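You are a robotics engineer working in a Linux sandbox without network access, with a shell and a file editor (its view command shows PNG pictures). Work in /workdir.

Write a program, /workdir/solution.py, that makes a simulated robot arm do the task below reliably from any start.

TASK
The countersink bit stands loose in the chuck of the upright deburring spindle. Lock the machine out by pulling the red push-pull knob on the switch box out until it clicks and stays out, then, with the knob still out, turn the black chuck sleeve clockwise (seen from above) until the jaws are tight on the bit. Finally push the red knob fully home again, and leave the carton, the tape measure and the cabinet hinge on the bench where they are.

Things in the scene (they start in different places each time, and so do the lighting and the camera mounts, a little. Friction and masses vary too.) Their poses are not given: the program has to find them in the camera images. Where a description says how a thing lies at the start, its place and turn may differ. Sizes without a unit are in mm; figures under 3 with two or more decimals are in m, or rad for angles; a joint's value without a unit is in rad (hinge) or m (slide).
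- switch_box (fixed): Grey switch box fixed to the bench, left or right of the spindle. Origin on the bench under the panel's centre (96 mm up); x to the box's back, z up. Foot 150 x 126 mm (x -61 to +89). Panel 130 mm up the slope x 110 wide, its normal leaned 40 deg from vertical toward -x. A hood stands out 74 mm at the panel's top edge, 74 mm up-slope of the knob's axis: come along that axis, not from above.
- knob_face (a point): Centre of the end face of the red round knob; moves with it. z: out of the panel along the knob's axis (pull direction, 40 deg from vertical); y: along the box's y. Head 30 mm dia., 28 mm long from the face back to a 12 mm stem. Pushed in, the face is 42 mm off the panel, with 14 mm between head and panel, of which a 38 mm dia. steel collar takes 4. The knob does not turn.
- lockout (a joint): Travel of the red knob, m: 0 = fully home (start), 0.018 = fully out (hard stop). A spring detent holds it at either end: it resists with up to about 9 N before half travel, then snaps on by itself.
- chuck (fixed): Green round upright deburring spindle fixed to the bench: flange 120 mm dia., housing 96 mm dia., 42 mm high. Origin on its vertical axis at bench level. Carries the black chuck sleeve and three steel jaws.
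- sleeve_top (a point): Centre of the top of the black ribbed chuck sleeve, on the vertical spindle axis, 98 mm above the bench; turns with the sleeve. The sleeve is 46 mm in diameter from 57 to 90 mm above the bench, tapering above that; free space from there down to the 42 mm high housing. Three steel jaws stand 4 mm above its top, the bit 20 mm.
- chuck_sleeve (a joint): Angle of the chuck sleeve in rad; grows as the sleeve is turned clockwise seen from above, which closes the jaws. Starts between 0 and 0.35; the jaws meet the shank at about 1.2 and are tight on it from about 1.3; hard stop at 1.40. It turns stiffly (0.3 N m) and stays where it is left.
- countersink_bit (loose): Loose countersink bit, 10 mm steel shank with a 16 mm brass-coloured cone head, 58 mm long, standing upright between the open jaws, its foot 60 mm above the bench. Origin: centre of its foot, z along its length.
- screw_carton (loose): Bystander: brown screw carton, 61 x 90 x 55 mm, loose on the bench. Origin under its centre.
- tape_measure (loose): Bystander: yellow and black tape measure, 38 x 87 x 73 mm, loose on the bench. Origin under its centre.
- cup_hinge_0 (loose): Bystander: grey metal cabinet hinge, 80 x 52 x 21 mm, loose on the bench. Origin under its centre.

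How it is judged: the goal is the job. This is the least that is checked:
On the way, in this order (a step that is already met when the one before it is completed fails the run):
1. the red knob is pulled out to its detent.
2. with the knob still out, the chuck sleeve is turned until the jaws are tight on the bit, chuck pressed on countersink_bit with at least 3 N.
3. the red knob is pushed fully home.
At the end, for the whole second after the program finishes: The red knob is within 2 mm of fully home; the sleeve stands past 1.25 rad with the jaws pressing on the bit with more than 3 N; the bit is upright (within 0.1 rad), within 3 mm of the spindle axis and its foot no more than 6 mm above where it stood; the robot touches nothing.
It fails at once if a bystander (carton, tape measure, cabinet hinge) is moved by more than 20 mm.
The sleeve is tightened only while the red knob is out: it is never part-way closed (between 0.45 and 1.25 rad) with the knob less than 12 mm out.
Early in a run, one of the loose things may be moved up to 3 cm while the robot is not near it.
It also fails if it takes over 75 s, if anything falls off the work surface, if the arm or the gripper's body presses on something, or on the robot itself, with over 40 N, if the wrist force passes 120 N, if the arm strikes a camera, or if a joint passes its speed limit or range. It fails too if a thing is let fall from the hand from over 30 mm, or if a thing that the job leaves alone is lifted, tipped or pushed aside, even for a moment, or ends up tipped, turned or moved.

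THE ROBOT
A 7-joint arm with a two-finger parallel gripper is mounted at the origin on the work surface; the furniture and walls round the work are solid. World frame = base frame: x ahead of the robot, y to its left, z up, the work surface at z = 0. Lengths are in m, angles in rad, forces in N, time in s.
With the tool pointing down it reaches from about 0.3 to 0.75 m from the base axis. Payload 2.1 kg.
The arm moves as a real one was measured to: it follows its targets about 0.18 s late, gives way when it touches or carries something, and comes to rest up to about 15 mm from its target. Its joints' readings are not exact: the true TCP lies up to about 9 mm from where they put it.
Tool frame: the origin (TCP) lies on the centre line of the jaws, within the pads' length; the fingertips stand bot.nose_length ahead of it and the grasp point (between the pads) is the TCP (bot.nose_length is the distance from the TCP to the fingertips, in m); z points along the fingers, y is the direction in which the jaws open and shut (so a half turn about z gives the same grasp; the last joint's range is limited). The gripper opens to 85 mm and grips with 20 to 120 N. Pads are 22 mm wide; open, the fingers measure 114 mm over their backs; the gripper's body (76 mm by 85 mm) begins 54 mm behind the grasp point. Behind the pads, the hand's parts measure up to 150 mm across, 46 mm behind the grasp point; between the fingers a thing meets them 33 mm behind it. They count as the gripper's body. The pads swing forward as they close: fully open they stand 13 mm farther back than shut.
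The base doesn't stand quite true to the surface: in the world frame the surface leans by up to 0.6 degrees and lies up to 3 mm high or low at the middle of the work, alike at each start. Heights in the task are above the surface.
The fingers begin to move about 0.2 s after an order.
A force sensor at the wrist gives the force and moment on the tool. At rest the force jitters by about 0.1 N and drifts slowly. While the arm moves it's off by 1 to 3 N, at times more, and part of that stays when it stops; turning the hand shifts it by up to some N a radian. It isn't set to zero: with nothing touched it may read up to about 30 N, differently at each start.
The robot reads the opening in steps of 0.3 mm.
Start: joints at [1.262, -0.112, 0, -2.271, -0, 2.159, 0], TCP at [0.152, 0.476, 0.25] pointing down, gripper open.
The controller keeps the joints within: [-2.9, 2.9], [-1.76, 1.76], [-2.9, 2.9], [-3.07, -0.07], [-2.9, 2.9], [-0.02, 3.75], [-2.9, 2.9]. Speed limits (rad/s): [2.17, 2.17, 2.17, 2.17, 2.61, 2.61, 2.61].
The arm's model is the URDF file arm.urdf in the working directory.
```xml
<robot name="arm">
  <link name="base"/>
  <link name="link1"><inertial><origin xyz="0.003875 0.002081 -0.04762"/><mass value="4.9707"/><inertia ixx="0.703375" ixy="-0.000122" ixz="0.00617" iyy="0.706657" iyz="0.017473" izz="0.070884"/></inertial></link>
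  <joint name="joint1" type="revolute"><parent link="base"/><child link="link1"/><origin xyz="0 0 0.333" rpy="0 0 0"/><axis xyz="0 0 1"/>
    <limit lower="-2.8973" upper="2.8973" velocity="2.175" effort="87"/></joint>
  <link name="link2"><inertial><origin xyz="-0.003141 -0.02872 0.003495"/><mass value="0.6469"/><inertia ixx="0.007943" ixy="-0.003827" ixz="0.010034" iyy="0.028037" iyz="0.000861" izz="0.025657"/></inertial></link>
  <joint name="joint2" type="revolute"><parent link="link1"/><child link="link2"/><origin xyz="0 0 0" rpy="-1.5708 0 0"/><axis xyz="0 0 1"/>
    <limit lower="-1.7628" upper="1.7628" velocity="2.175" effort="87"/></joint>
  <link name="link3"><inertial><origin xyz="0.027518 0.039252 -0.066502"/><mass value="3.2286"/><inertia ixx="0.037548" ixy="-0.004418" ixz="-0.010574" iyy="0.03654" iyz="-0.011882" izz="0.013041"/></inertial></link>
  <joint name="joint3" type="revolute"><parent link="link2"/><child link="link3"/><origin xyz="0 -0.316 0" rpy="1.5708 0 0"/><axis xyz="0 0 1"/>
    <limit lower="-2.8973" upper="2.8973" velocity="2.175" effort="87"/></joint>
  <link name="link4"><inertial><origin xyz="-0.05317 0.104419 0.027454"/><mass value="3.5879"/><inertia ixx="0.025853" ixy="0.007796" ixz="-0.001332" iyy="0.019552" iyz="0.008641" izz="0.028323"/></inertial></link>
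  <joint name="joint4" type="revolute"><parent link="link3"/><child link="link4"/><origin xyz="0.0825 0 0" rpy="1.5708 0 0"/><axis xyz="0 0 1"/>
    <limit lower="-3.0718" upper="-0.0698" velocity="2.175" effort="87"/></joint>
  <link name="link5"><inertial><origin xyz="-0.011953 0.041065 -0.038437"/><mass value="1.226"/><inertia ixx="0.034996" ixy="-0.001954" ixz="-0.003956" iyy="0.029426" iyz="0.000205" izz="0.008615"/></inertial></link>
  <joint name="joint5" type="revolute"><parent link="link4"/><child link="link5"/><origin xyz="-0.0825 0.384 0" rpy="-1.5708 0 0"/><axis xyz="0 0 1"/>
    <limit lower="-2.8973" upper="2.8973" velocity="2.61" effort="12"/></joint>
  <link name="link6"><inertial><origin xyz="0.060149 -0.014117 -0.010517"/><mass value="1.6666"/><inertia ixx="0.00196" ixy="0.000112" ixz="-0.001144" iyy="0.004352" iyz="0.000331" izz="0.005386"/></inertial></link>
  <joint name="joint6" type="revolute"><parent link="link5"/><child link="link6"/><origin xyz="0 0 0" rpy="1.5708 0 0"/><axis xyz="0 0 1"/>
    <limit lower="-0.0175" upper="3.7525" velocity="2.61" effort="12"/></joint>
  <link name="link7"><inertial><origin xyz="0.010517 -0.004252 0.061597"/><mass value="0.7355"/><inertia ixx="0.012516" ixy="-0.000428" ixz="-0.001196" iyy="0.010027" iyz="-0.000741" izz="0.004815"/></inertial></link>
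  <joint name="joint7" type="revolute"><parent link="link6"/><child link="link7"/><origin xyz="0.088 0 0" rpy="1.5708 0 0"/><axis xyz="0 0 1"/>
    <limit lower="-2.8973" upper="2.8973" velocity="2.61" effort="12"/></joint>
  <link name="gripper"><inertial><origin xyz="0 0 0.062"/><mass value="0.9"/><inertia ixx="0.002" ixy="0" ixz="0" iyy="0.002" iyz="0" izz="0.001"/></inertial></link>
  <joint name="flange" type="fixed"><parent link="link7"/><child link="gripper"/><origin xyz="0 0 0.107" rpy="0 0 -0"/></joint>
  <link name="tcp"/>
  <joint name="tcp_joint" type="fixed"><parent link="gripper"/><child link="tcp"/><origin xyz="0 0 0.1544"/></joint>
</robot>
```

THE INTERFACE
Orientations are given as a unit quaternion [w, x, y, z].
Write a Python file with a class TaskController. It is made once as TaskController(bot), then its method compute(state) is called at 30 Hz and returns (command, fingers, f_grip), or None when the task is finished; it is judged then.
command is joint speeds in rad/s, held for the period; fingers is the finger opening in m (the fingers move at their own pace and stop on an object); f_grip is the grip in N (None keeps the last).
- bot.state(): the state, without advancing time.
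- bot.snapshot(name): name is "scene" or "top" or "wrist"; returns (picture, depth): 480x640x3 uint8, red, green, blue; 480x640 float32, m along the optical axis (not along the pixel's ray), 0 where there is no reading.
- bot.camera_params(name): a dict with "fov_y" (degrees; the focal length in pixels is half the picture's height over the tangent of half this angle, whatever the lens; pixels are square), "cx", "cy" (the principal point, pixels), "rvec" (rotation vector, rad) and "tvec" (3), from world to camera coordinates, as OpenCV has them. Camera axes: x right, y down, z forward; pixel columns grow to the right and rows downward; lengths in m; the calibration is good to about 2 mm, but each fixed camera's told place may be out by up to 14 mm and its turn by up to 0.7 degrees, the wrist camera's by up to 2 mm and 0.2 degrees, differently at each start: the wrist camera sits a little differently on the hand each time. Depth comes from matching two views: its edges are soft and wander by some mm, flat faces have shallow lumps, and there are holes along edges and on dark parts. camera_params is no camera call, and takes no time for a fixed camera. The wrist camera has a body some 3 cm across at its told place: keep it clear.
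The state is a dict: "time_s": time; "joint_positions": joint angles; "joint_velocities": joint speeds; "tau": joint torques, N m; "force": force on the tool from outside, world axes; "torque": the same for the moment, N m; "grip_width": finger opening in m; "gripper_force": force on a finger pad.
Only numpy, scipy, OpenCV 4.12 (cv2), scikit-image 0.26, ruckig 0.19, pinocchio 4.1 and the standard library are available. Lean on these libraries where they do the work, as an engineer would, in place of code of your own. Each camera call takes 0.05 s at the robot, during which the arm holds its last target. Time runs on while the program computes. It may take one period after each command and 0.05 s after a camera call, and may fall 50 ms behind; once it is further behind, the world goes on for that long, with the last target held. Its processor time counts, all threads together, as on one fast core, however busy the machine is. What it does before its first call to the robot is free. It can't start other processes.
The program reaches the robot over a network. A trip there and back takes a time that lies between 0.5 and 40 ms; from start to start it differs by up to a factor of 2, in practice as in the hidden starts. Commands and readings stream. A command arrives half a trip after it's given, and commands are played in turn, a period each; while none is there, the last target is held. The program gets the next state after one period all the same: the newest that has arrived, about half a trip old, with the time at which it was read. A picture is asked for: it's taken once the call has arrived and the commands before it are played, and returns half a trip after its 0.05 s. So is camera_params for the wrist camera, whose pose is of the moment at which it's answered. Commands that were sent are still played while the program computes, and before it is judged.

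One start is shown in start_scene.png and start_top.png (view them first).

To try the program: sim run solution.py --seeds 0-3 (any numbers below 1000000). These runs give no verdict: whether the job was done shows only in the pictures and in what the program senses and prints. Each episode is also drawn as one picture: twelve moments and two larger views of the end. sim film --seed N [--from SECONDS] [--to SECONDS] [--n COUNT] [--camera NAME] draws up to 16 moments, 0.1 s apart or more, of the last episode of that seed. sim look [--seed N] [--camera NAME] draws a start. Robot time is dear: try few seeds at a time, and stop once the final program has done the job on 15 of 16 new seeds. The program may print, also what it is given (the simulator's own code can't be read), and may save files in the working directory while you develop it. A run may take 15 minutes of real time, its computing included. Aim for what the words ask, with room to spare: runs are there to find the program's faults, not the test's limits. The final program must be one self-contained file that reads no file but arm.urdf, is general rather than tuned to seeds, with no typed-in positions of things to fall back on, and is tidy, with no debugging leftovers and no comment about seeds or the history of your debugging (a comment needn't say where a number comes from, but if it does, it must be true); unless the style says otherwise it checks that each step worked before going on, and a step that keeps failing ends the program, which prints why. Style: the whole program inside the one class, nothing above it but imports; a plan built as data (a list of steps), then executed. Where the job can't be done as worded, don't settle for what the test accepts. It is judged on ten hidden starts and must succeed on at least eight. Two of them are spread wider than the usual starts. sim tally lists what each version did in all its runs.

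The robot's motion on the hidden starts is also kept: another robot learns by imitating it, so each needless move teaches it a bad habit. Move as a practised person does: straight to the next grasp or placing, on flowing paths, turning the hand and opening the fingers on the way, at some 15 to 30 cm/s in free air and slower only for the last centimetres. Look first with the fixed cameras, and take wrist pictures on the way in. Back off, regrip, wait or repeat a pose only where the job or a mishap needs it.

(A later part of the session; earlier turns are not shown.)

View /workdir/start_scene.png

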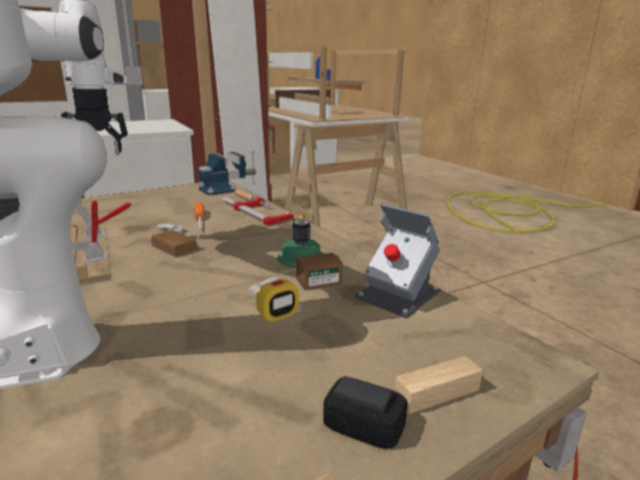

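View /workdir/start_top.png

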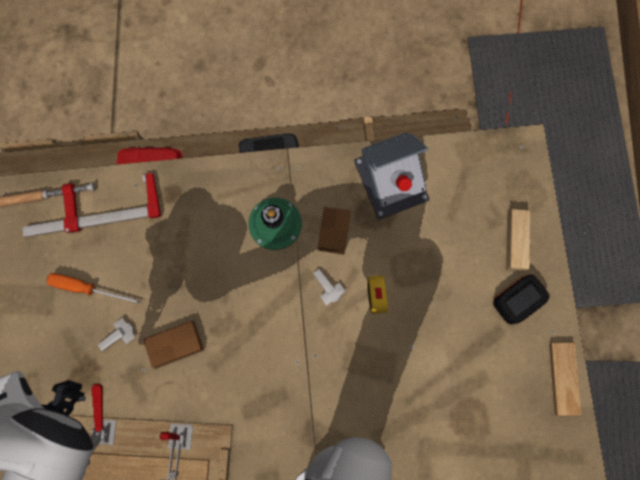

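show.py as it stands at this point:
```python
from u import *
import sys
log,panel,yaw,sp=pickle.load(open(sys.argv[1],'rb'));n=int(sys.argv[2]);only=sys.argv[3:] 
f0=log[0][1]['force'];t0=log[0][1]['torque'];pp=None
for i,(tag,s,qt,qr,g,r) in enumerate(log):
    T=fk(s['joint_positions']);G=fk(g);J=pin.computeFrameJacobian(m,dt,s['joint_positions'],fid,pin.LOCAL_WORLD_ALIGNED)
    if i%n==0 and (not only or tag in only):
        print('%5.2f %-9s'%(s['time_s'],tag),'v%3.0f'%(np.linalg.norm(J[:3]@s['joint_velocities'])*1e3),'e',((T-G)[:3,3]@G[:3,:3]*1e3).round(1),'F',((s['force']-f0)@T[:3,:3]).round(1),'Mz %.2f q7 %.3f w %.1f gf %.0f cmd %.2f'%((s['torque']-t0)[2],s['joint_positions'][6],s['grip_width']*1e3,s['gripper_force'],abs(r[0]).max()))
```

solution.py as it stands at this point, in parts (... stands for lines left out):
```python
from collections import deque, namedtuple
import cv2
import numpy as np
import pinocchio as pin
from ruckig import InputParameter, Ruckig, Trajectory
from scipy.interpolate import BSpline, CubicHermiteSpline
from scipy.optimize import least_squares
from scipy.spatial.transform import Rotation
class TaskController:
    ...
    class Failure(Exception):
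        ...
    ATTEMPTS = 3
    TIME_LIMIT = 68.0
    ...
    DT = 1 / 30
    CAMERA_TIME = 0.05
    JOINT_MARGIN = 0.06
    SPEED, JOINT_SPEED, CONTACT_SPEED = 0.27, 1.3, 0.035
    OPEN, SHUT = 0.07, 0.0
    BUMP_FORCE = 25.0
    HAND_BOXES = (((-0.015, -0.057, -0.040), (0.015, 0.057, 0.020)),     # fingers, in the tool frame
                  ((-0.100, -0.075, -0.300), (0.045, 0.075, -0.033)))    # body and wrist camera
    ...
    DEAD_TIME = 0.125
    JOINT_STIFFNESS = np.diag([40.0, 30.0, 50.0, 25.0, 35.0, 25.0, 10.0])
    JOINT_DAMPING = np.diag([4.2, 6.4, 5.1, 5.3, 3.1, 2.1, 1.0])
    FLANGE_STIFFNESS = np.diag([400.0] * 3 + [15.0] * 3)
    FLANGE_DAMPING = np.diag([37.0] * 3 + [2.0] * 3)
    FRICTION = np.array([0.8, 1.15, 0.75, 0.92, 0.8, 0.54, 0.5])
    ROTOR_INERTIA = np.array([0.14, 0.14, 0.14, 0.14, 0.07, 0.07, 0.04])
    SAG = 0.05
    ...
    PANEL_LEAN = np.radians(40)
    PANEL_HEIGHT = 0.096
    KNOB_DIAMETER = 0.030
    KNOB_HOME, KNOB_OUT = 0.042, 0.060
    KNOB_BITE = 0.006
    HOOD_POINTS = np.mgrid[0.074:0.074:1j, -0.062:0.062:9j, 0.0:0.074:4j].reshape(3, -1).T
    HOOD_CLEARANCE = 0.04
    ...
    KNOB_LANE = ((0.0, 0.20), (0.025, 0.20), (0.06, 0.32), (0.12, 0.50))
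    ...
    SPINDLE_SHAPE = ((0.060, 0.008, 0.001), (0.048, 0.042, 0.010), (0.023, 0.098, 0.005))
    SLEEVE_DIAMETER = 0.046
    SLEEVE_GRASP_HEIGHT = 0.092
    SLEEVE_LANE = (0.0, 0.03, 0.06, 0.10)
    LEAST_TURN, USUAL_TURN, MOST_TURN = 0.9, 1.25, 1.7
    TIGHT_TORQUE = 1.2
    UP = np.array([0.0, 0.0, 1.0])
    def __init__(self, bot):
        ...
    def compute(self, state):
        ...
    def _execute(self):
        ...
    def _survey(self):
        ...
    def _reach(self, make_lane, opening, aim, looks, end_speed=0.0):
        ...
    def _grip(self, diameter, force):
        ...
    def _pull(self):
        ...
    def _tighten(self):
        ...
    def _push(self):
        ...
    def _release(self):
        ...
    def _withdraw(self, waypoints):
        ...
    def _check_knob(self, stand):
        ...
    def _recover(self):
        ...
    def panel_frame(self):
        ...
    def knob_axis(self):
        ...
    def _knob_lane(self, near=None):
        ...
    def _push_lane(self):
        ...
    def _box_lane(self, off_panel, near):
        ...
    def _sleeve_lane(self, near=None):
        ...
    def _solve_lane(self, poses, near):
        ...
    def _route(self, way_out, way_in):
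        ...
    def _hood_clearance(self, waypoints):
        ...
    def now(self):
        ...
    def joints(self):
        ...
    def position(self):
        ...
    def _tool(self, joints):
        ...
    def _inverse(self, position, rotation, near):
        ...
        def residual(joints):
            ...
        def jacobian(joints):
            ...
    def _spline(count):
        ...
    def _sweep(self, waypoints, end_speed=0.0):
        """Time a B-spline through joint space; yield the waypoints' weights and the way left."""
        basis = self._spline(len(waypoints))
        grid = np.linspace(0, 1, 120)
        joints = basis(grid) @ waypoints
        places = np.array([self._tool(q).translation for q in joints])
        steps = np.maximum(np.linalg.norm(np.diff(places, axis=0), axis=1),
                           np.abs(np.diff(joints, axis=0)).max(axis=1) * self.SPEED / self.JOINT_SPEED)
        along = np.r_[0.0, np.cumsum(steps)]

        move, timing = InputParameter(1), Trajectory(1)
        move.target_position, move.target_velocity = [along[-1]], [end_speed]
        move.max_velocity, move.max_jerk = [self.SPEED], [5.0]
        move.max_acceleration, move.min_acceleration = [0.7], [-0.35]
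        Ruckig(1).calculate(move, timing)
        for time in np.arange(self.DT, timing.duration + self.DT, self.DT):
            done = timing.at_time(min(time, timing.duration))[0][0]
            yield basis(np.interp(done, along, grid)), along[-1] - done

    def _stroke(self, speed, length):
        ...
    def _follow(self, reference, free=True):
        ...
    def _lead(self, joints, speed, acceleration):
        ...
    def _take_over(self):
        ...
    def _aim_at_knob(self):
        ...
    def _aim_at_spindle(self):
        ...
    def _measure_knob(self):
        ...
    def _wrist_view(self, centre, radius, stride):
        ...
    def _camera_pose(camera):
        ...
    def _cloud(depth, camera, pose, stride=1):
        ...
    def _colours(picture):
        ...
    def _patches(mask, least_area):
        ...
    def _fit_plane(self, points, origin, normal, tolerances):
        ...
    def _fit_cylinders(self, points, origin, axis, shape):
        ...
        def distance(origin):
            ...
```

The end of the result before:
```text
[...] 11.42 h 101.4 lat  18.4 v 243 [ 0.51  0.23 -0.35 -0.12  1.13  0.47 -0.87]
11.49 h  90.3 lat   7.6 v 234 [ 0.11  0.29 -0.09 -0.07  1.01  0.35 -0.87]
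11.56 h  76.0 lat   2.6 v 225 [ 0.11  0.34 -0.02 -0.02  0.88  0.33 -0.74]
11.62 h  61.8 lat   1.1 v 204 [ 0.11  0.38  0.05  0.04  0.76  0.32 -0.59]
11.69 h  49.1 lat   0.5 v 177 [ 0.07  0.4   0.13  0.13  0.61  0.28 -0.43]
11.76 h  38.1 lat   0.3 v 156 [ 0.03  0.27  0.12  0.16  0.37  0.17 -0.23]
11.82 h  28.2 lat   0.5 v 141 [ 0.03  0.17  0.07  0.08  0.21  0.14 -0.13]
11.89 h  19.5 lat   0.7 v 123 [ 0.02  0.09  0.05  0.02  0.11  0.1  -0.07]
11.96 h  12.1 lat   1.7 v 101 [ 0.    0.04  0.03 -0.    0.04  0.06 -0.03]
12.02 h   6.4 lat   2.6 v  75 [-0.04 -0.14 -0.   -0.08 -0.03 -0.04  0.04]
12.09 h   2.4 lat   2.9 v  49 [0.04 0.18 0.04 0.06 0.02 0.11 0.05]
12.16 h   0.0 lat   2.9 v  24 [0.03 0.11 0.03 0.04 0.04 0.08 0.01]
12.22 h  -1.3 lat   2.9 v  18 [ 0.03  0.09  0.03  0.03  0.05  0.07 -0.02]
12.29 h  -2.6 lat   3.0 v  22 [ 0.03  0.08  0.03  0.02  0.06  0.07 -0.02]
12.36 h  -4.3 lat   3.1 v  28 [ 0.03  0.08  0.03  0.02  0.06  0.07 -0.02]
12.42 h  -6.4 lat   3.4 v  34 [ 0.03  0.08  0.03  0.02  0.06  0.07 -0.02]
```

```bash
cd /workdir; python3 - <<'E'
s=open('solution.py').read()
s=s.replace('''np.arange(self.DT, timing.duration + self.DT, self.DT):
            done = timing.at_time(min(time, timing.duration))[0][0]''','''np.arange(self.DT, timing.duration, self.DT):
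            done = timing.at_time(time)[0][0]''')
open('solution.py','w').write(s)
E
mv d/r5*_20.pkl d/old.pkl; sed -i "s#'d/r55_20.pkl' if.*\[0\],'rb'#'d/old.pkl','rb'#" idn.py; cat solution.py devtail.py > dev.py; sim run dev.py --seeds 1-2; sim run dev.py --seeds 7; ls d/r*; python3 show.py d/r5?_20.pkl 3
```

```text
seed 1: ran (18.5 s)
  peaks (forces smoothed over 0.04 s; joint_speed as a share of its limit): {'wrist_N': 28.99, 'joint_speed': 0.49}
  printed:
     0.02- 0.13 _survey w=85.5 stand=42.0 turned=0.00 err [-0.  0.  0.]
          knob [ 0.5964 -0.1985  0.0958] 0.666 0.0416 [  9.7 -25.3  -0.2]
          knob [ 0.5988 -0.195   0.0944] 0.672 0.0416 [ 2.4  3.5 -1.4]
     0.13- 4.72 _reach w=70.0 stand=41.6 turned=0.00 err [-1.9 -0.7  6.4]
     4.72- 5.29 _grip w=28.4 stand=41.6 turned=0.00 err [-0.7  0.2  1.5]
     5.29- 6.26 _pull w=28.4 stand=41.6 turned=0.00 err [-8.3 -6.  12.9]
     6.26- 6.53 _release w=32.8 stand=41.6 turned=0.00 err [-10.2  -6.9  15.1]
     6.53- 6.64 _check_knob w=50.0 stand=59.5 turned=0.00 err [-10.2  -6.8  15. ]
          spindle [0.575 0.149 0.005] [4.5 3.2 6.6]
     6.64- 9.66 _reach w=70.0 stand=59.5 turned=0.00 err [ 2.  -2.9  6.2]
     9.66-10.12 _grip w=42.9 stand=59.5 turned=0.00 err [-0.4 -0.1  1.8]
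    10.12-11.69 _tighten w=42.9 stand=59.5 turned=1.14 err [-1.   0.7  1.6]
    11.69-11.96 _release w=47.7 stand=59.5 turned=1.14 err [-1.4  0.7  0.7]
    11.96-14.86 _reach w=0.0 stand=59.5 turned=1.14 err [-4.6 -2.5  8.4]
    14.86-15.86 _push w=-0.0 stand=59.5 turned=1.14 err [  7.8  11.7 -17.2]
    15.86-17.06 _withdraw w=70.0 stand=59.5 turned=1.14 err [-38.9 -35.8  63.9]
    17.06-17.18 _check_knob w=70.0 stand=41.7 turned=1.14 err [-38.9 -35.8  63.9]
    Done: the chuck is tight and the knob is home.
seed 2: ran (16.01 s)
  peaks (forces smoothed over 0.04 s; joint_speed as a share of its limit): {'wrist_N': 37.52, 'joint_speed': 0.51}
  printed:
     0.02- 0.12 _survey w=85.5 stand=42.0 turned=0.00 err [ 0. -0.  0.]
          knob [0.5474 0.1987 0.0956] 0.068 0.0419 [-2.3 -0.5 -0.4]
          knob [0.5451 0.1997 0.0944] 0.077 0.0418 [-2.3  1.  -1.3]
     0.12- 3.09 _reach w=70.0 stand=41.8 turned=0.00 err [-3.5 -1.5  6.2]
     3.09- 3.66 _grip w=28.4 stand=41.8 turned=0.00 err [-1.4 -2.4  1.3]
     3.66- 4.53 _pull w=28.4 stand=41.8 turned=0.00 err [-12.3  -3.1  14.6]
     4.53- 4.79 _release w=31.4 stand=41.8 turned=0.00 err [-13.1  -3.2  15.2]
     4.79- 4.91 _check_knob w=48.7 stand=59.9 turned=0.00 err [-13.1  -3.2  15.1]
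          spindle [ 0.4981 -0.0889  0.0055] [-0.8 -7.9  7.1]
     4.91- 7.59 _reach w=70.0 stand=59.9 turned=0.00 err [0.9 1.2 6.7]
     7.59- 8.06 _grip w=42.9 stand=59.9 turned=0.00 err [-0.2  0.5  1.9]
     8.06- 9.69 _tighten w=42.9 stand=59.9 turned=1.18 err [-0.2  0.5  1.7]
     9.69- 9.96 _release w=46.6 stand=59.9 turned=1.18 err [-0.6  0.6  1.1]
     9.96-12.39 _reach w=0.0 stand=59.9 turned=1.18 err [-6.3 -1.1  7.6]
    12.39-13.26 _push w=0.0 stand=59.9 turned=1.18 err [ 11.3   1.2 -17.4]
    13.26-14.56 _withdraw w=70.0 stand=59.9 turned=1.18 err [-51.4  -4.3  62.4]
    14.56-14.68 _check_knob w=70.0 stand=41.8 turned=1.18 err [-51.4  -4.3  62.4]
    Done: the chuck is tight and the knob is home.
seed 1 drawn, picture: /workdir/pics/film_13_1.png
seed 2 drawn, picture: /workdir/pics/film_13_2.png
2 run
seed 7: ran (17.66 s)
  peaks (forces smoothed over 0.04 s; joint_speed as a share of its limit): {'wrist_N': 47.15, 'joint_speed': 0.51}
  printed:
     0.02- 0.12 _survey w=85.5 stand=42.0 turned=0.00 err [0. 0. 0.]
          knob [ 0.4567 -0.1121  0.0969] -0.369 0.0419 [ 0.5 -2.7  0.9]
          knob [ 0.458  -0.1092  0.0962] -0.357 0.0418 [ 1.3  3.  -0.7]
     0.12- 3.91 _reach w=70.0 stand=41.8 turned=0.00 err [-3.4 -0.3  3.4]
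     3.91- 4.44 _grip w=28.4 stand=41.8 turned=0.00 err [-1.2  0.5  0.9]
     4.44- 5.17 _pull w=28.4 stand=41.8 turned=0.00 err [-10.6   3.9  12.8]
     5.17- 5.44 _release w=32.8 stand=41.8 turned=0.00 err [-12.5   4.5  14.9]
     5.44- 5.55 _check_knob w=48.7 stand=59.9 turned=0.00 err [-12.4   5.1  14.8]
          spindle [0.5816 0.174  0.0051] [ 3.8 -5.4  4.9]
     5.55- 8.46 _reach w=70.0 stand=59.9 turned=0.00 err [ 0.6 -1.4  9.6]
     8.46- 8.96 _grip w=42.9 stand=59.9 turned=0.00 err [-0.5  2.2  3.7]
     8.96-10.79 _tighten w=42.9 stand=59.9 turned=1.26 err [-0.6  1.9  3.5]
    10.79-11.06 _release w=47.7 stand=59.9 turned=1.26 err [-0.9  1.9  2.8]
    11.06-13.93 _reach w=0.0 stand=59.9 turned=1.26 err [-4.3  3.   6.3]
    13.93-14.79 _push w=0.0 stand=59.9 turned=1.26 err [ 11.1  -2.8 -19.1]
    14.79-16.23 _withdraw w=70.0 stand=59.9 turned=1.26 err [-49.3  16.1  61. ]
    16.23-16.33 _check_knob w=70.0 stand=41.8 turned=1.26 err [-48.9  16.1  61.4]
    Done: the chuck is tight and the knob is home.
seed 7 drawn, picture: /workdir/pics/film_14_7.png
1 run
d/r46_-11.pkl
d/r55_20.pkl
d/r60_-20.pkl
 0.02 _survey   v  1 e [-0.  0. -0.] F [0. 0. 0.] Mz 0.00 q7 -0.000 w 85.5 gf 0 cmd 0.05
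 0.19 _reach    v  2 e [-0.  0. -0.] F [-0.   0.1  0. ] Mz 0.00 q7 -0.000 w 85.5 gf 0 cmd 0.08
 0.29 _reach    v  1 e [-0.  0.  0.] F [-0.  0. -0.] Mz -0.01 q7 -0.000 w 85.5 gf 0 cmd 0.25
 0.39 _reach    v 13 e [-0.   0.3  0. ] F [-0.1 -0.6  0.3] Mz 0.00 q7 0.000 w 82.1 gf 0 cmd 0.26
 0.49 _reach    v 78 e [ 0.4  4.3 -0.1] F [-0.7 -1.   0.4] Mz 0.01 q7 0.006 w 70.3 gf 0 cmd 0.35
 0.59 _reach    v162 e [ 1.4 16.3  0.6] F [ 0.5 -1.2 -0.9] Mz 0.01 q7 0.021 w 70.0 gf 0 cmd 0.43
 0.69 _reach    v236 e [ 0.8 36.2  2.4] F [ 1.1 -0.7  0.2] Mz 0.02 q7 0.046 w 70.0 gf 0 cmd 0.42
 0.79 _reach    v277 e [-2.2 61.7  4.4] F [-0.9 -0.  -1.6] Mz -0.00 q7 0.078 w 70.0 gf 0 cmd 0.38
 0.89 _reach    v280 e [-7.3 89.1  6.3] F [-0.9  2.7 -1.4] Mz 0.00 q7 0.113 w 70.0 gf 0 cmd 0.37
 0.99 _reach    v271 e [-14.  115.8   8. ] F [ 0.8 -0.  -1.8] Mz -0.01 q7 0.149 w 70.0 gf 0 cmd 0.37
 1.09 _reach    v266 e [-21.7 141.3   9.8] F [-0.6  1.4 -0.4] Mz 0.01 q7 0.186 w 70.0 gf 0 cmd 0.37
 1.19 _reach    v265 e [-30.7 166.1  11.7] F [-3.  -0.  -1.3] Mz 0.02 q7 0.224 w 70.0 gf 0 cmd 0.37
 1.29 _reach    v267 e [-40.8 190.6  13.9] F [-1.5  3.1 -0.4] Mz -0.00 q7 0.261 w 70.0 gf 0 cmd 0.37
 1.39 _reach    v268 e [-52.1 214.7  16.2] F [-1.5  1.8  2.1] Mz 0.02 q7 0.298 w 70.0 gf 0 cmd 0.38
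 1.49 _reach    v270 e [-64.7 238.4  18.7] F [0.  1.9 1.4] Mz 0.01 q7 0.335 w 70.0 gf 0 cmd 0.39
 1.59 _reach    v273 e [-78.5 261.5  21.3] F [ 0.6 -2.  -0.1] Mz 0.01 q7 0.373 w 70.0 gf 0 cmd 0.41
 1.69 _reach    v273 e [-93.4 284.   24.1] F [-1.2  1.5  1.2] Mz 0.03 q7 0.411 w 70.0 gf 0 cmd 0.43
 1.79 _reach    v272 e [-109.4  305.7   27.2] F [-1.8  0.6  0.5] Mz 0.00 q7 0.450 w 70.0 gf 0 cmd 0.50
 1.89 _reach    v272 e [-126.1  326.8   30.8] F [-0.8  0.9 -2.5] Mz 0.03 q7 0.492 w 70.0 gf 0 cmd 0.83
 1.99 _reach    v269 e [-143.2  347.2   35. ] F [-3.7 -0.5  0.1] Mz 0.03 q7 0.538 w 70.0 gf 0 cmd 1.34
 2.17 _reach    v261 e [-167.9  386.4   50.2] F [-0.6  0.4 -1.1] Mz -0.01 q7 0.656 w 70.0 gf 0 cmd 1.31
 2.27 _reach    v171 e [-10.1   4.8 -74.5] F [-0.8  3.1  0.8] Mz -0.04 q7 0.720 w 70.0 gf 0 cmd 1.17
 2.38 _reach    v129 e [ -7.6   5.2 -60.4] F [-2.9  1.  -0.3] Mz 0.03 q7 0.787 w 70.0 gf 0 cmd 1.03
 2.48 _reach    v 89 e [ -2.9   3.2 -50.8] F [-2.7  0.8 -0.5] Mz 0.08 q7 0.873 w 70.0 gf 0 cmd 0.89
 2.66 _reach    v 77 e [  3.    4.7 -37.5] F [-3.1  0.5 -0.8] Mz 0.06 q7 1.020 w 70.0 gf 0 cmd 0.80
 2.76 _reach    v 66 e [  2.5   5.9 -30.2] F [-2.2  0.2  0.7] Mz 0.02 q7 1.068 w 70.0 gf 0 cmd 0.65
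 2.86 _reach    v 65 e [  2.2   4.9 -24.2] F [-2.3  0.7 -0.9] Mz 0.05 q7 1.109 w 70.0 gf 0 cmd 0.25
 2.96 _reach    v 84 e [  1.2   2.6 -17.1] F [-2.1  1.3 -1.3] Mz 0.07 q7 1.166 w 70.0 gf 0 cmd 0.07
 3.06 _reach    v 72 e [ 0.1  1.4 -9.4] F [-2.4  1.4 -1. ] Mz 0.07 q7 1.206 w 70.0 gf 0 cmd 0.07
 3.16 _grip     v 39 e [-0.4  1.1 -3.9] F [-1.3  1.3 -0.6] Mz 0.06 q7 1.224 w 70.0 gf 0 cmd 0.25
 3.26 _grip     v  8 e [-0.8  1.  -1.7] F [-1.9  1.  -0.3] Mz 0.05 q7 1.228 w 70.0 gf 0 cmd 0.11
 3.36 _grip     v  2 e [-0.9  1.  -1.6] F [-1.8  1.3 -0.8] Mz 0.03 q7 1.228 w 70.0 gf 0 cmd 0.02
 3.46 _grip     v  3 e [-0.9  1.  -1.6] F [-1.2  1.  -1. ] Mz 0.06 q7 1.228 w 57.1 gf 0 cmd 0.01
 3.56 _grip     v  1 e [-0.9  1.  -1.6] F [-1.8  1.1 -0.7] Mz 0.05 q7 1.228 w 41.9 gf 0 cmd 0.01
 3.66 _pull     v 28 e [-0.7  2.3 -1.9] F [-10.2  -0.5 -11.1] Mz 0.56 q7 1.228 w 28.4 gf 49 cmd 0.76
 3.76 _pull     v  1 e [-0.9  2.2 -1.9] F [-2.2  0.9 -2.9] Mz 0.06 q7 1.228 w 28.4 gf 52 cmd 0.16
 3.86 _pull     v  1 e [-0.9  2.2 -2. ] F [-1.2  0.4  3.2] Mz 0.14 q7 1.228 w 28.4 gf 51 cmd 0.10
 3.96 _pull     v  1 e [-0.9  2.1 -2.1] F [-0.4  0.1  5.7] Mz 0.10 q7 1.224 w 28.4 gf 51 cmd 0.12
 4.06 _pull     v  3 e [-0.9  2.1 -2.2] F [0.3 0.1 7.9] Mz 0.14 q7 1.217 w 28.4 gf 51 cmd 0.13
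 4.16 _pull     v 14 e [-1.   2.  -2.9] F [-0.5  0.1  6.9] Mz 0.12 q7 1.210 w 28.4 gf 51 cmd 0.13
 4.26 _pull     v 28 e [-1.3  2.  -5. ] F [0.5 0.4 6.8] Mz 0.09 q7 1.203 w 28.4 gf 51 cmd 0.13
 4.36 _pull     v 46 e [-2.   2.  -8.6] F [-1.9  0.9  3.7] Mz 0.03 q7 1.197 w 28.4 gf 51 cmd 0.13
 4.46 _pull     v 65 e [ -3.1   2.1 -14.1] F [-2.7  0.7 -2. ] Mz -0.09 q7 1.190 w 28.4 gf 52 cmd 0.13
 4.56 _release  v  9 e [ -4.5   2.4 -20.6] F [ 15.4 -14.6  74.1] Mz 2.22 q7 1.182 w 28.1 gf 55 cmd 0.42
 4.66 _release  v  6 e [ -4.3   2.1 -20. ] F [ 5.  -2.5 16.9] Mz 0.46 q7 1.175 w 28.1 gf 62 cmd 0.18
 4.76 _release  v  3 e [ -4.3   2.1 -19.9] F [ 2.7 -1.4 10.6] Mz 0.34 q7 1.175 w 28.1 gf 62 cmd 0.08
 4.94 _reach    v  2 e [-0.5  0.1 -0.9] F [-1.7  1.  -0.5] Mz 0.04 q7 1.175 w 53.7 gf 0 cmd 0.09
 5.04 _reach    v  1 e [-0.5  0.1 -0.9] F [-1.6  0.8 -0.9] Mz 0.07 q7 1.175 w 67.9 gf 0 cmd 0.52
 5.14 _reach    v  1 e [-0.5  0.1 -0.9] F [-1.9  1.2 -0.4] Mz 0.04 q7 1.175 w 70.0 gf 0 cmd 0.64
 5.24 _reach    v 31 e [ 0.7 -0.1 -2.4] F [-2.   0.8 -0.2] Mz 0.05 q7 1.168 w 70.0 gf 0 cmd 0.97
 5.34 _reach    v 60 e [ 2.5  0.1 -6.6] F [-2.2  0.9 -0.1] Mz 0.06 q7 1.131 w 70.0 gf 0 cmd 1.27
 5.44 _reach    v 83 e [  4.6   0.7 -13.5] F [-2.3  0.4 -0.9] Mz 0.05 q7 1.062 w 70.0 gf 0 cmd 1.33
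 5.54 _reach    v109 e [  5.7   2.  -23. ] F [-2.7  0.8 -1.7] Mz 0.07 q7 0.964 w 70.0 gf 0 cmd 1.32
 5.64 _reach    v132 e [  4.1   3.2 -34.7] F [-1.8 -0.2  0.2] Mz 0.05 q7 0.850 w 70.0 gf 0 cmd 1.39
 5.74 _reach    v178 e [ -0.3   4.  -49.3] F [ 0.2  1.8 -0.2] Mz 0.06 q7 0.732 w 70.0 gf 0 cmd 1.44
 5.84 _reach    v199 e [ -7.1   6.6 -67.4] F [-2.6 -0.6 -2.3] Mz 0.09 q7 0.609 w 70.0 gf 0 cmd 1.31
 5.94 _reach    v192 e [ -9.3  17.6 -82.3] F [-3.4  1.  -1.5] Mz 0.08 q7 0.481 w 70.0 gf 0 cmd 1.29
 6.04 _reach    v238 e [ -6.   37.7 -87.5] F [-2.7 -1.6 -2.7] Mz 0.04 q7 0.349 w 70.0 gf 0 cmd 1.30
 6.14 _reach    v263 e [ -1.4  62.6 -86.2] F [-2.5  0.3 -0.7] Mz 0.03 q7 0.217 w 70.0 gf 0 cmd 1.30
 6.24 _reach    v272 e [  3.1  88.7 -81.7] F [-2.7  1.3 -0.6] Mz 0.02 q7 0.086 w 70.0 gf 0 cmd 1.30
 6.34 _reach    v265 e [  6.4 114.7 -76.5] F [-0.7 -1.8  0.1] Mz 0.02 q7 -0.044 w 70.0 gf 0 cmd 1.30
 6.44 _reach    v261 e [  8.4 140.5 -71.8] F [ 0.4 -0.1 -0.5] Mz 0.00 q7 -0.173 w 70.0 gf 0 cmd 1.30
 6.54 _reach    v258 e [  9.  166.1 -68.2] F [0.8 2.2 0.3] Mz 0.02 q7 -0.303 w 70.0 gf 0 cmd 1.30
 6.64 _reach    v255 e [  8.3 191.6 -65.2] F [-3.4  0.4  1.8] Mz 0.02 q7 -0.433 w 70.0 gf 0 cmd 1.29
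 6.74 _reach    v255 e [  39.3  -42.6 -103.9] F [1.3 1.6 0.6] Mz 0.01 q7 -0.563 w 70.0 gf 0 cmd 0.95
 6.84 _reach    v257 e [ 23.  -23.6 -98.6] F [ 1.   1.7 -1.7] Mz 0.01 q7 -0.693 w 70.0 gf 0 cmd 0.77
 7.03 _reach    v202 e [  5.4  -4.8 -66. ] F [-1.5  1.4  0.4] Mz 0.02 q7 -0.865 w 70.0 gf 0 cmd 0.31
 7.12 _reach    v149 e [  4.7  -3.5 -49. ] F [0.  2.  0.4] Mz 0.02 q7 -0.882 w 70.0 gf 0 cmd 0.31
 7.22 _reach    v101 e [  6.4  -4.5 -36.9] F [-0.1 -0.2  0.3] Mz 0.01 q7 -0.882 w 70.0 gf 0 cmd 0.25
 7.33 _reach    v 91 e [  5.3  -3.4 -27.7] F [-1.6 -0.6  0.2] Mz 0.01 q7 -0.882 w 70.0 gf 0 cmd 0.16
 7.42 _reach    v 88 e [  3.2  -1.7 -19.2] F [-2.5  1.2  0.4] Mz 0.01 q7 -0.882 w 70.0 gf 0 cmd 0.10
 7.53 _reach    v 74 e [  1.8  -0.7 -11.1] F [-0.4  0.7 -0.5] Mz 0.01 q7 -0.882 w 70.0 gf 0 cmd 0.04
 7.62 _grip     v 49 e [ 1.4 -0.2 -4.9] F [-1.2  0.7  0.1] Mz 0.01 q7 -0.882 w 70.0 gf 0 cmd 0.09
 7.72 _grip     v 19 e [ 1.2  0.2 -1.6] F [-1.3  0.6  1.2] Mz 0.01 q7 -0.882 w 70.0 gf 0 cmd 0.03
 7.83 _grip     v  4 e [ 0.7  0.4 -1. ] F [-1.2  0.4 -0.5] Mz -0.00 q7 -0.882 w 70.0 gf 0 cmd 0.02
 7.92 _grip     v  7 e [ 0.3  0.6 -1. ] F [-1.2  0.2  0.2] Mz 0.01 q7 -0.882 w 61.9 gf 0 cmd 0.02
 8.03 _grip     v 50 e [ 0.   0.9 -0.9] F [ -0.4  -9.  -16.9] Mz 0.05 q7 -0.882 w 47.0 gf 8 cmd 0.00
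 8.12 _tighten  v  4 e [-0.  -0.4 -1.7] F [-1.9 -0.9 -4.2] Mz -0.12 q7 -0.882 w 42.9 gf 91 cmd 0.73
 8.22 _tighten  v  2 e [-0.  -0.4 -1.7] F [-1.3 -1.4 -4.1] Mz 0.04 q7 -0.880 w 42.9 gf 91 cmd 1.40
 8.32 _tighten  v  2 e [-0.  -0.3 -1.8] F [-1.3 -1.5 -4. ] Mz 0.35 q7 -0.854 w 42.9 gf 91 cmd 1.29
 8.43 _tighten  v  2 e [-0.  -0.4 -1.7] F [-1.4 -0.3 -3.8] Mz 0.35 q7 -0.772 w 42.9 gf 91 cmd 1.22
 8.53 _tighten  v  2 e [-0.  -0.3 -1.8] F [-1.7 -0.7 -4.1] Mz 0.34 q7 -0.657 w 42.9 gf 91 cmd 1.20
 8.62 _tighten  v  1 e [-0.  -0.4 -1.7] F [-2.9 -1.4 -2.9] Mz 0.36 q7 -0.537 w 42.9 gf 91 cmd 1.20
 8.72 _tighten  v  2 e [-0.  -0.4 -1.7] F [-1.8 -0.7 -2.4] Mz 0.37 q7 -0.417 w 42.9 gf 91 cmd 1.20
 8.82 _tighten  v  2 e [-0.  -0.4 -1.7] F [-4.9 -0.5 -4.4] Mz 0.37 q7 -0.296 w 42.9 gf 91 cmd 1.09
 8.93 _tighten  v  1 e [ 0.  -0.4 -1.7] F [-5.  -1.2 -4.2] Mz 0.37 q7 -0.176 w 42.9 gf 91 cmd 0.72
 9.03 _tighten  v  1 e [ 0.  -0.4 -1.8] F [-5.7  0.8 -4.3] Mz 0.37 q7 -0.061 w 42.9 gf 92 cmd 0.40
 9.12 _tighten  v  2 e [ 0.1 -0.4 -1.7] F [-4.6  1.  -4.4] Mz 0.37 q7 0.034 w 42.9 gf 92 cmd 0.39
 9.22 _tighten  v  1 e [ 0.1 -0.4 -1.7] F [-4.7  0.4 -3.1] Mz 0.39 q7 0.099 w 42.9 gf 92 cmd 0.44
 9.32 _tighten  v  0 e [ 0.1 -0.5 -1.7] F [-5.   0.4 -4.5] Mz 0.43 q7 0.147 w 42.9 gf 92 cmd 0.45
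 9.43 _tighten  v  1 e [ 0.1 -0.4 -1.7] F [-5.4  0.5 -4.9] Mz 0.47 q7 0.191 w 42.9 gf 91 cmd 0.45
 9.53 _tighten  v  0 e [ 0.1 -0.5 -1.7] F [-5.3  2.  -3.6] Mz 0.48 q7 0.234 w 42.9 gf 91 cmd 0.45
 9.62 _tighten  v  2 e [ 0.1 -0.5 -1.7] F [-5.4  1.9 -4.5] Mz 0.53 q7 0.278 w 42.9 gf 91 cmd 0.45
 9.72 _release  v  2 e [-0.4 -0.3 -1.7] F [-4.3  3.1 -3.8] Mz 2.11 q7 0.304 w 42.9 gf 91 cmd 0.85
 9.82 _release  v  0 e [-0.4 -0.3 -1.7] F [-4.4  3.2 -3.6] Mz 2.73 q7 0.310 w 42.9 gf 91 cmd 0.36
 9.93 _release  v  3 e [-0.4 -0.4 -1.7] F [-4.5  3.6 -3.3] Mz 1.87 q7 0.304 w 42.9 gf 91 cmd 0.15
10.03 _reach    v  9 e [-0.6  0.7  1.3] F [-2.3  1.7 -0.2] Mz 0.07 q7 0.304 w 56.1 gf 0 cmd 0.20
10.12 _reach    v  4 e [-0.5  1.   1.2] F [-1.2  1.8 -0.4] Mz 0.07 q7 0.304 w 69.3 gf 0 cmd 0.38
10.22 _reach    v 18 e [-0.3  1.   0.8] F [-1.6  2.1  0.6] Mz 0.08 q7 0.304 w 70.0 gf 0 cmd 0.42
10.32 _reach    v 78 e [ 0.5  0.7 -3.8] F [-0.6  2.1  1.9] Mz 0.09 q7 0.304 w 70.0 gf 0 cmd 0.60
10.43 _reach    v155 e [  0.4   1.  -15.5] F [-2.1  2.5  1.4] Mz 0.08 q7 0.304 w 70.0 gf 0 cmd 0.70
10.53 _reach    v234 e [  0.3   1.2 -35.1] F [-1.9  1.   1.5] Mz 0.09 q7 0.304 w 70.0 gf 0 cmd 0.99
10.62 _reach    v278 e [ -0.1   0.5 -61.1] F [-1.   2.6  1.6] Mz 0.06 q7 0.304 w 70.0 gf 0 cmd 0.90
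10.72 _reach    v271 e [ -4.2  -6.8 -87. ] F [-1.   2.5 -1.7] Mz 0.04 q7 0.306 w 70.0 gf 0 cmd 0.91
10.82 _reach    v285 e [ -14.4  -25.1 -104.8] F [-1.   3.5 -1.9] Mz 0.06 q7 0.325 w 70.0 gf 0 cmd 0.96
10.93 _reach    v285 e [ -28.2  -48.  -114.9] F [-1.2  1.6 -2.4] Mz 0.08 q7 0.355 w 61.9 gf 0 cmd 0.97
11.03 _reach    v271 e [ -44.1  -70.  -121.2] F [-2.5  1.3 -1.1] Mz 0.07 q7 0.387 w 47.0 gf 0 cmd 0.97
11.12 _reach    v264 e [ -60.   -90.8 -126.5] F [-2.7  0.7 -1.1] Mz 0.08 q7 0.418 w 31.8 gf 0 cmd 0.96
11.22 _reach    v263 e [ -76.4 -110.7 -131.3] F [-1.1  1.7 -1.1] Mz 0.07 q7 0.448 w 16.6 gf 0 cmd 0.96
11.32 _reach    v267 e [ -94.1 -129.7 -135.7] F [-3.5  1.5  0.7] Mz 0.07 q7 0.478 w 1.7 gf 0 cmd 0.96
11.43 _reach    v269 e [-113.3 -147.9 -139.7] F [-0.  -0.8 -1. ] Mz 0.05 q7 0.508 w 0.0 gf 0 cmd 0.96
11.53 _reach    v272 e [-133.6 -165.5 -142.8] F [-1.7  1.2  1.3] Mz 0.06 q7 0.540 w 0.0 gf 0 cmd 0.99
11.62 _reach    v271 e [-154.5 -182.7 -144. ] F [-0.9  1.   0.8] Mz 0.05 q7 0.576 w 0.0 gf 0 cmd 1.50
11.72 _reach    v244 e [ -9.1  22.3 -99.3] F [-2.6 -2.  -4. ] Mz 0.09 q7 0.628 w 0.0 gf 0 cmd 1.29
11.82 _reach    v196 e [-10.6   6.1 -86.9] F [-3.   0.4 -2.2] Mz 0.14 q7 0.703 w 0.0 gf 0 cmd 1.06
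11.93 _reach    v203 e [ -7.1   2.6 -67.5] F [-1.7  0.1 -1.1] Mz 0.08 q7 0.786 w 0.0 gf 0 cmd 0.86
12.03 _reach    v161 e [ -3.3   3.9 -49.5] F [-2.3  1.   0.4] Mz 0.05 q7 0.875 w 0.0 gf 0 cmd 0.70
12.12 _reach    v120 e [ -2.1   4.  -35.9] F [-1.7  1.2  1.5] Mz 0.04 q7 0.957 w 0.0 gf 0 cmd 0.50
12.22 _reach    v101 e [ -2.8   2.8 -25.1] F [-0.5  2.4 -0.1] Mz 0.05 q7 1.027 w 0.0 gf 0 cmd 0.22
12.32 _reach    v 93 e [ -2.5   1.3 -15.4] F [-1.6  0.8 -0.7] Mz 0.06 q7 1.082 w 0.0 gf 0 cmd 0.08
12.43 _push     v 69 e [-1.5  0.3 -7.3] F [-1.8  0.2 -0.8] Mz 0.05 q7 1.116 w 0.0 gf 0 cmd 0.19
12.53 _push     v 41 e [-0.3  0.  -2. ] F [-1.7  1.8  0.1] Mz 0.05 q7 1.131 w 0.0 gf 0 cmd 0.17
12.62 _push     v 29 e [ 0.6 -0.1  1.1] F [-1.9  1.7 -1.3] Mz 0.06 q7 1.138 w 0.0 gf 0 cmd 0.14
12.72 _push     v  9 e [ 1.  -0.2  3. ] F [-2.9  2.6 -7.5] Mz -0.12 q7 1.144 w 0.0 gf 3 cmd 0.14
12.82 _push     v  8 e [ 1.1 -0.2  3.6] F [-3.3  1.9 -7.7] Mz -0.12 q7 1.150 w 0.0 gf 3 cmd 0.13
12.93 _push     v 22 e [ 1.3 -0.1  5. ] F [-3.5  2.  -7. ] Mz -0.09 q7 1.156 w 0.0 gf 3 cmd 0.13
13.03 _push     v 38 e [ 1.8 -0.1  7.8] F [-2.3  1.3 -5.1] Mz -0.03 q7 1.162 w 0.0 gf 2 cmd 0.13
13.12 _push     v 58 e [ 2.4 -0.1 12.5] F [-1.   0.8 -1.7] Mz 0.05 q7 1.169 w 0.0 gf 0 cmd 0.13
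13.22 _push     v 64 e [ 1.9 -0.1 18.8] F [-1.9  1.1 -0.4] Mz 0.05 q7 1.176 w 0.0 gf 0 cmd 0.13
13.32 _withdraw v  5 e [ 0.1  0.3 -0.4] F [ -6.2   1.9 -11. ] Mz -0.04 q7 1.185 w -0.0 gf 5 cmd 0.68
13.43 _withdraw v  4 e [ 0.   0.2 -0.4] F [ -5.2   3.  -12.9] Mz -0.17 q7 1.190 w 0.0 gf 6 cmd 0.79
13.53 _withdraw v 11 e [ 0.1  0.2 -0.9] F [-2.4  1.2 -0.6] Mz 0.02 q7 1.190 w 0.0 gf 0 cmd 0.88
13.62 _withdraw v 67 e [ 0.7  0.4 -4.3] F [-1.6  2.3 -0.1] Mz 0.04 q7 1.178 w 0.0 gf 0 cmd 0.97
13.72 _withdraw v154 e [  1.4   0.4 -15.3] F [-2.9  1.3  0.8] Mz 0.06 q7 1.140 w 0.0 gf 0 cmd 0.92
13.82 _withdraw v201 e [  1.7   0.6 -33.6] F [-2.2  2.4 -0.2] Mz 0.06 q7 1.071 w 0.0 gf 0 cmd 0.72
13.93 _withdraw v168 e [ -0.    1.  -52.4] F [-1.   0.  -2.8] Mz 0.05 q7 0.987 w 3.7 gf 0 cmd 0.53
14.03 _withdraw v114 e [ -3.9   1.2 -65.9] F [-2.3  1.5 -1.9] Mz 0.04 q7 0.911 w 18.3 gf 0 cmd 0.35
14.12 _withdraw v 70 e [ -8.5   1.1 -73.7] F [-1.1  0.8 -1.1] Mz 0.05 q7 0.852 w 33.1 gf 0 cmd 0.18
14.22 _withdraw v 38 e [-12.1   0.7 -77.7] F [-2.7  1.  -0.9] Mz 0.05 q7 0.811 w 48.3 gf 0 cmd 0.07
14.32 _withdraw v 22 e [-14.3   0.2 -79.3] F [-1.3  0.5 -0.2] Mz 0.05 q7 0.785 w 62.9 gf 0 cmd 0.14
14.43 _withdraw v  3 e [-15.5  -0.2 -79.5] F [-1.7  1.2 -0.4] Mz 0.05 q7 0.776 w 70.0 gf 0 cmd 0.19
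14.53 _withdraw v  2 e [-15.6  -0.2 -79.5] F [-1.9  0.8 -0.5] Mz 0.05 q7 0.775 w 70.0 gf 0 cmd 0.05
```

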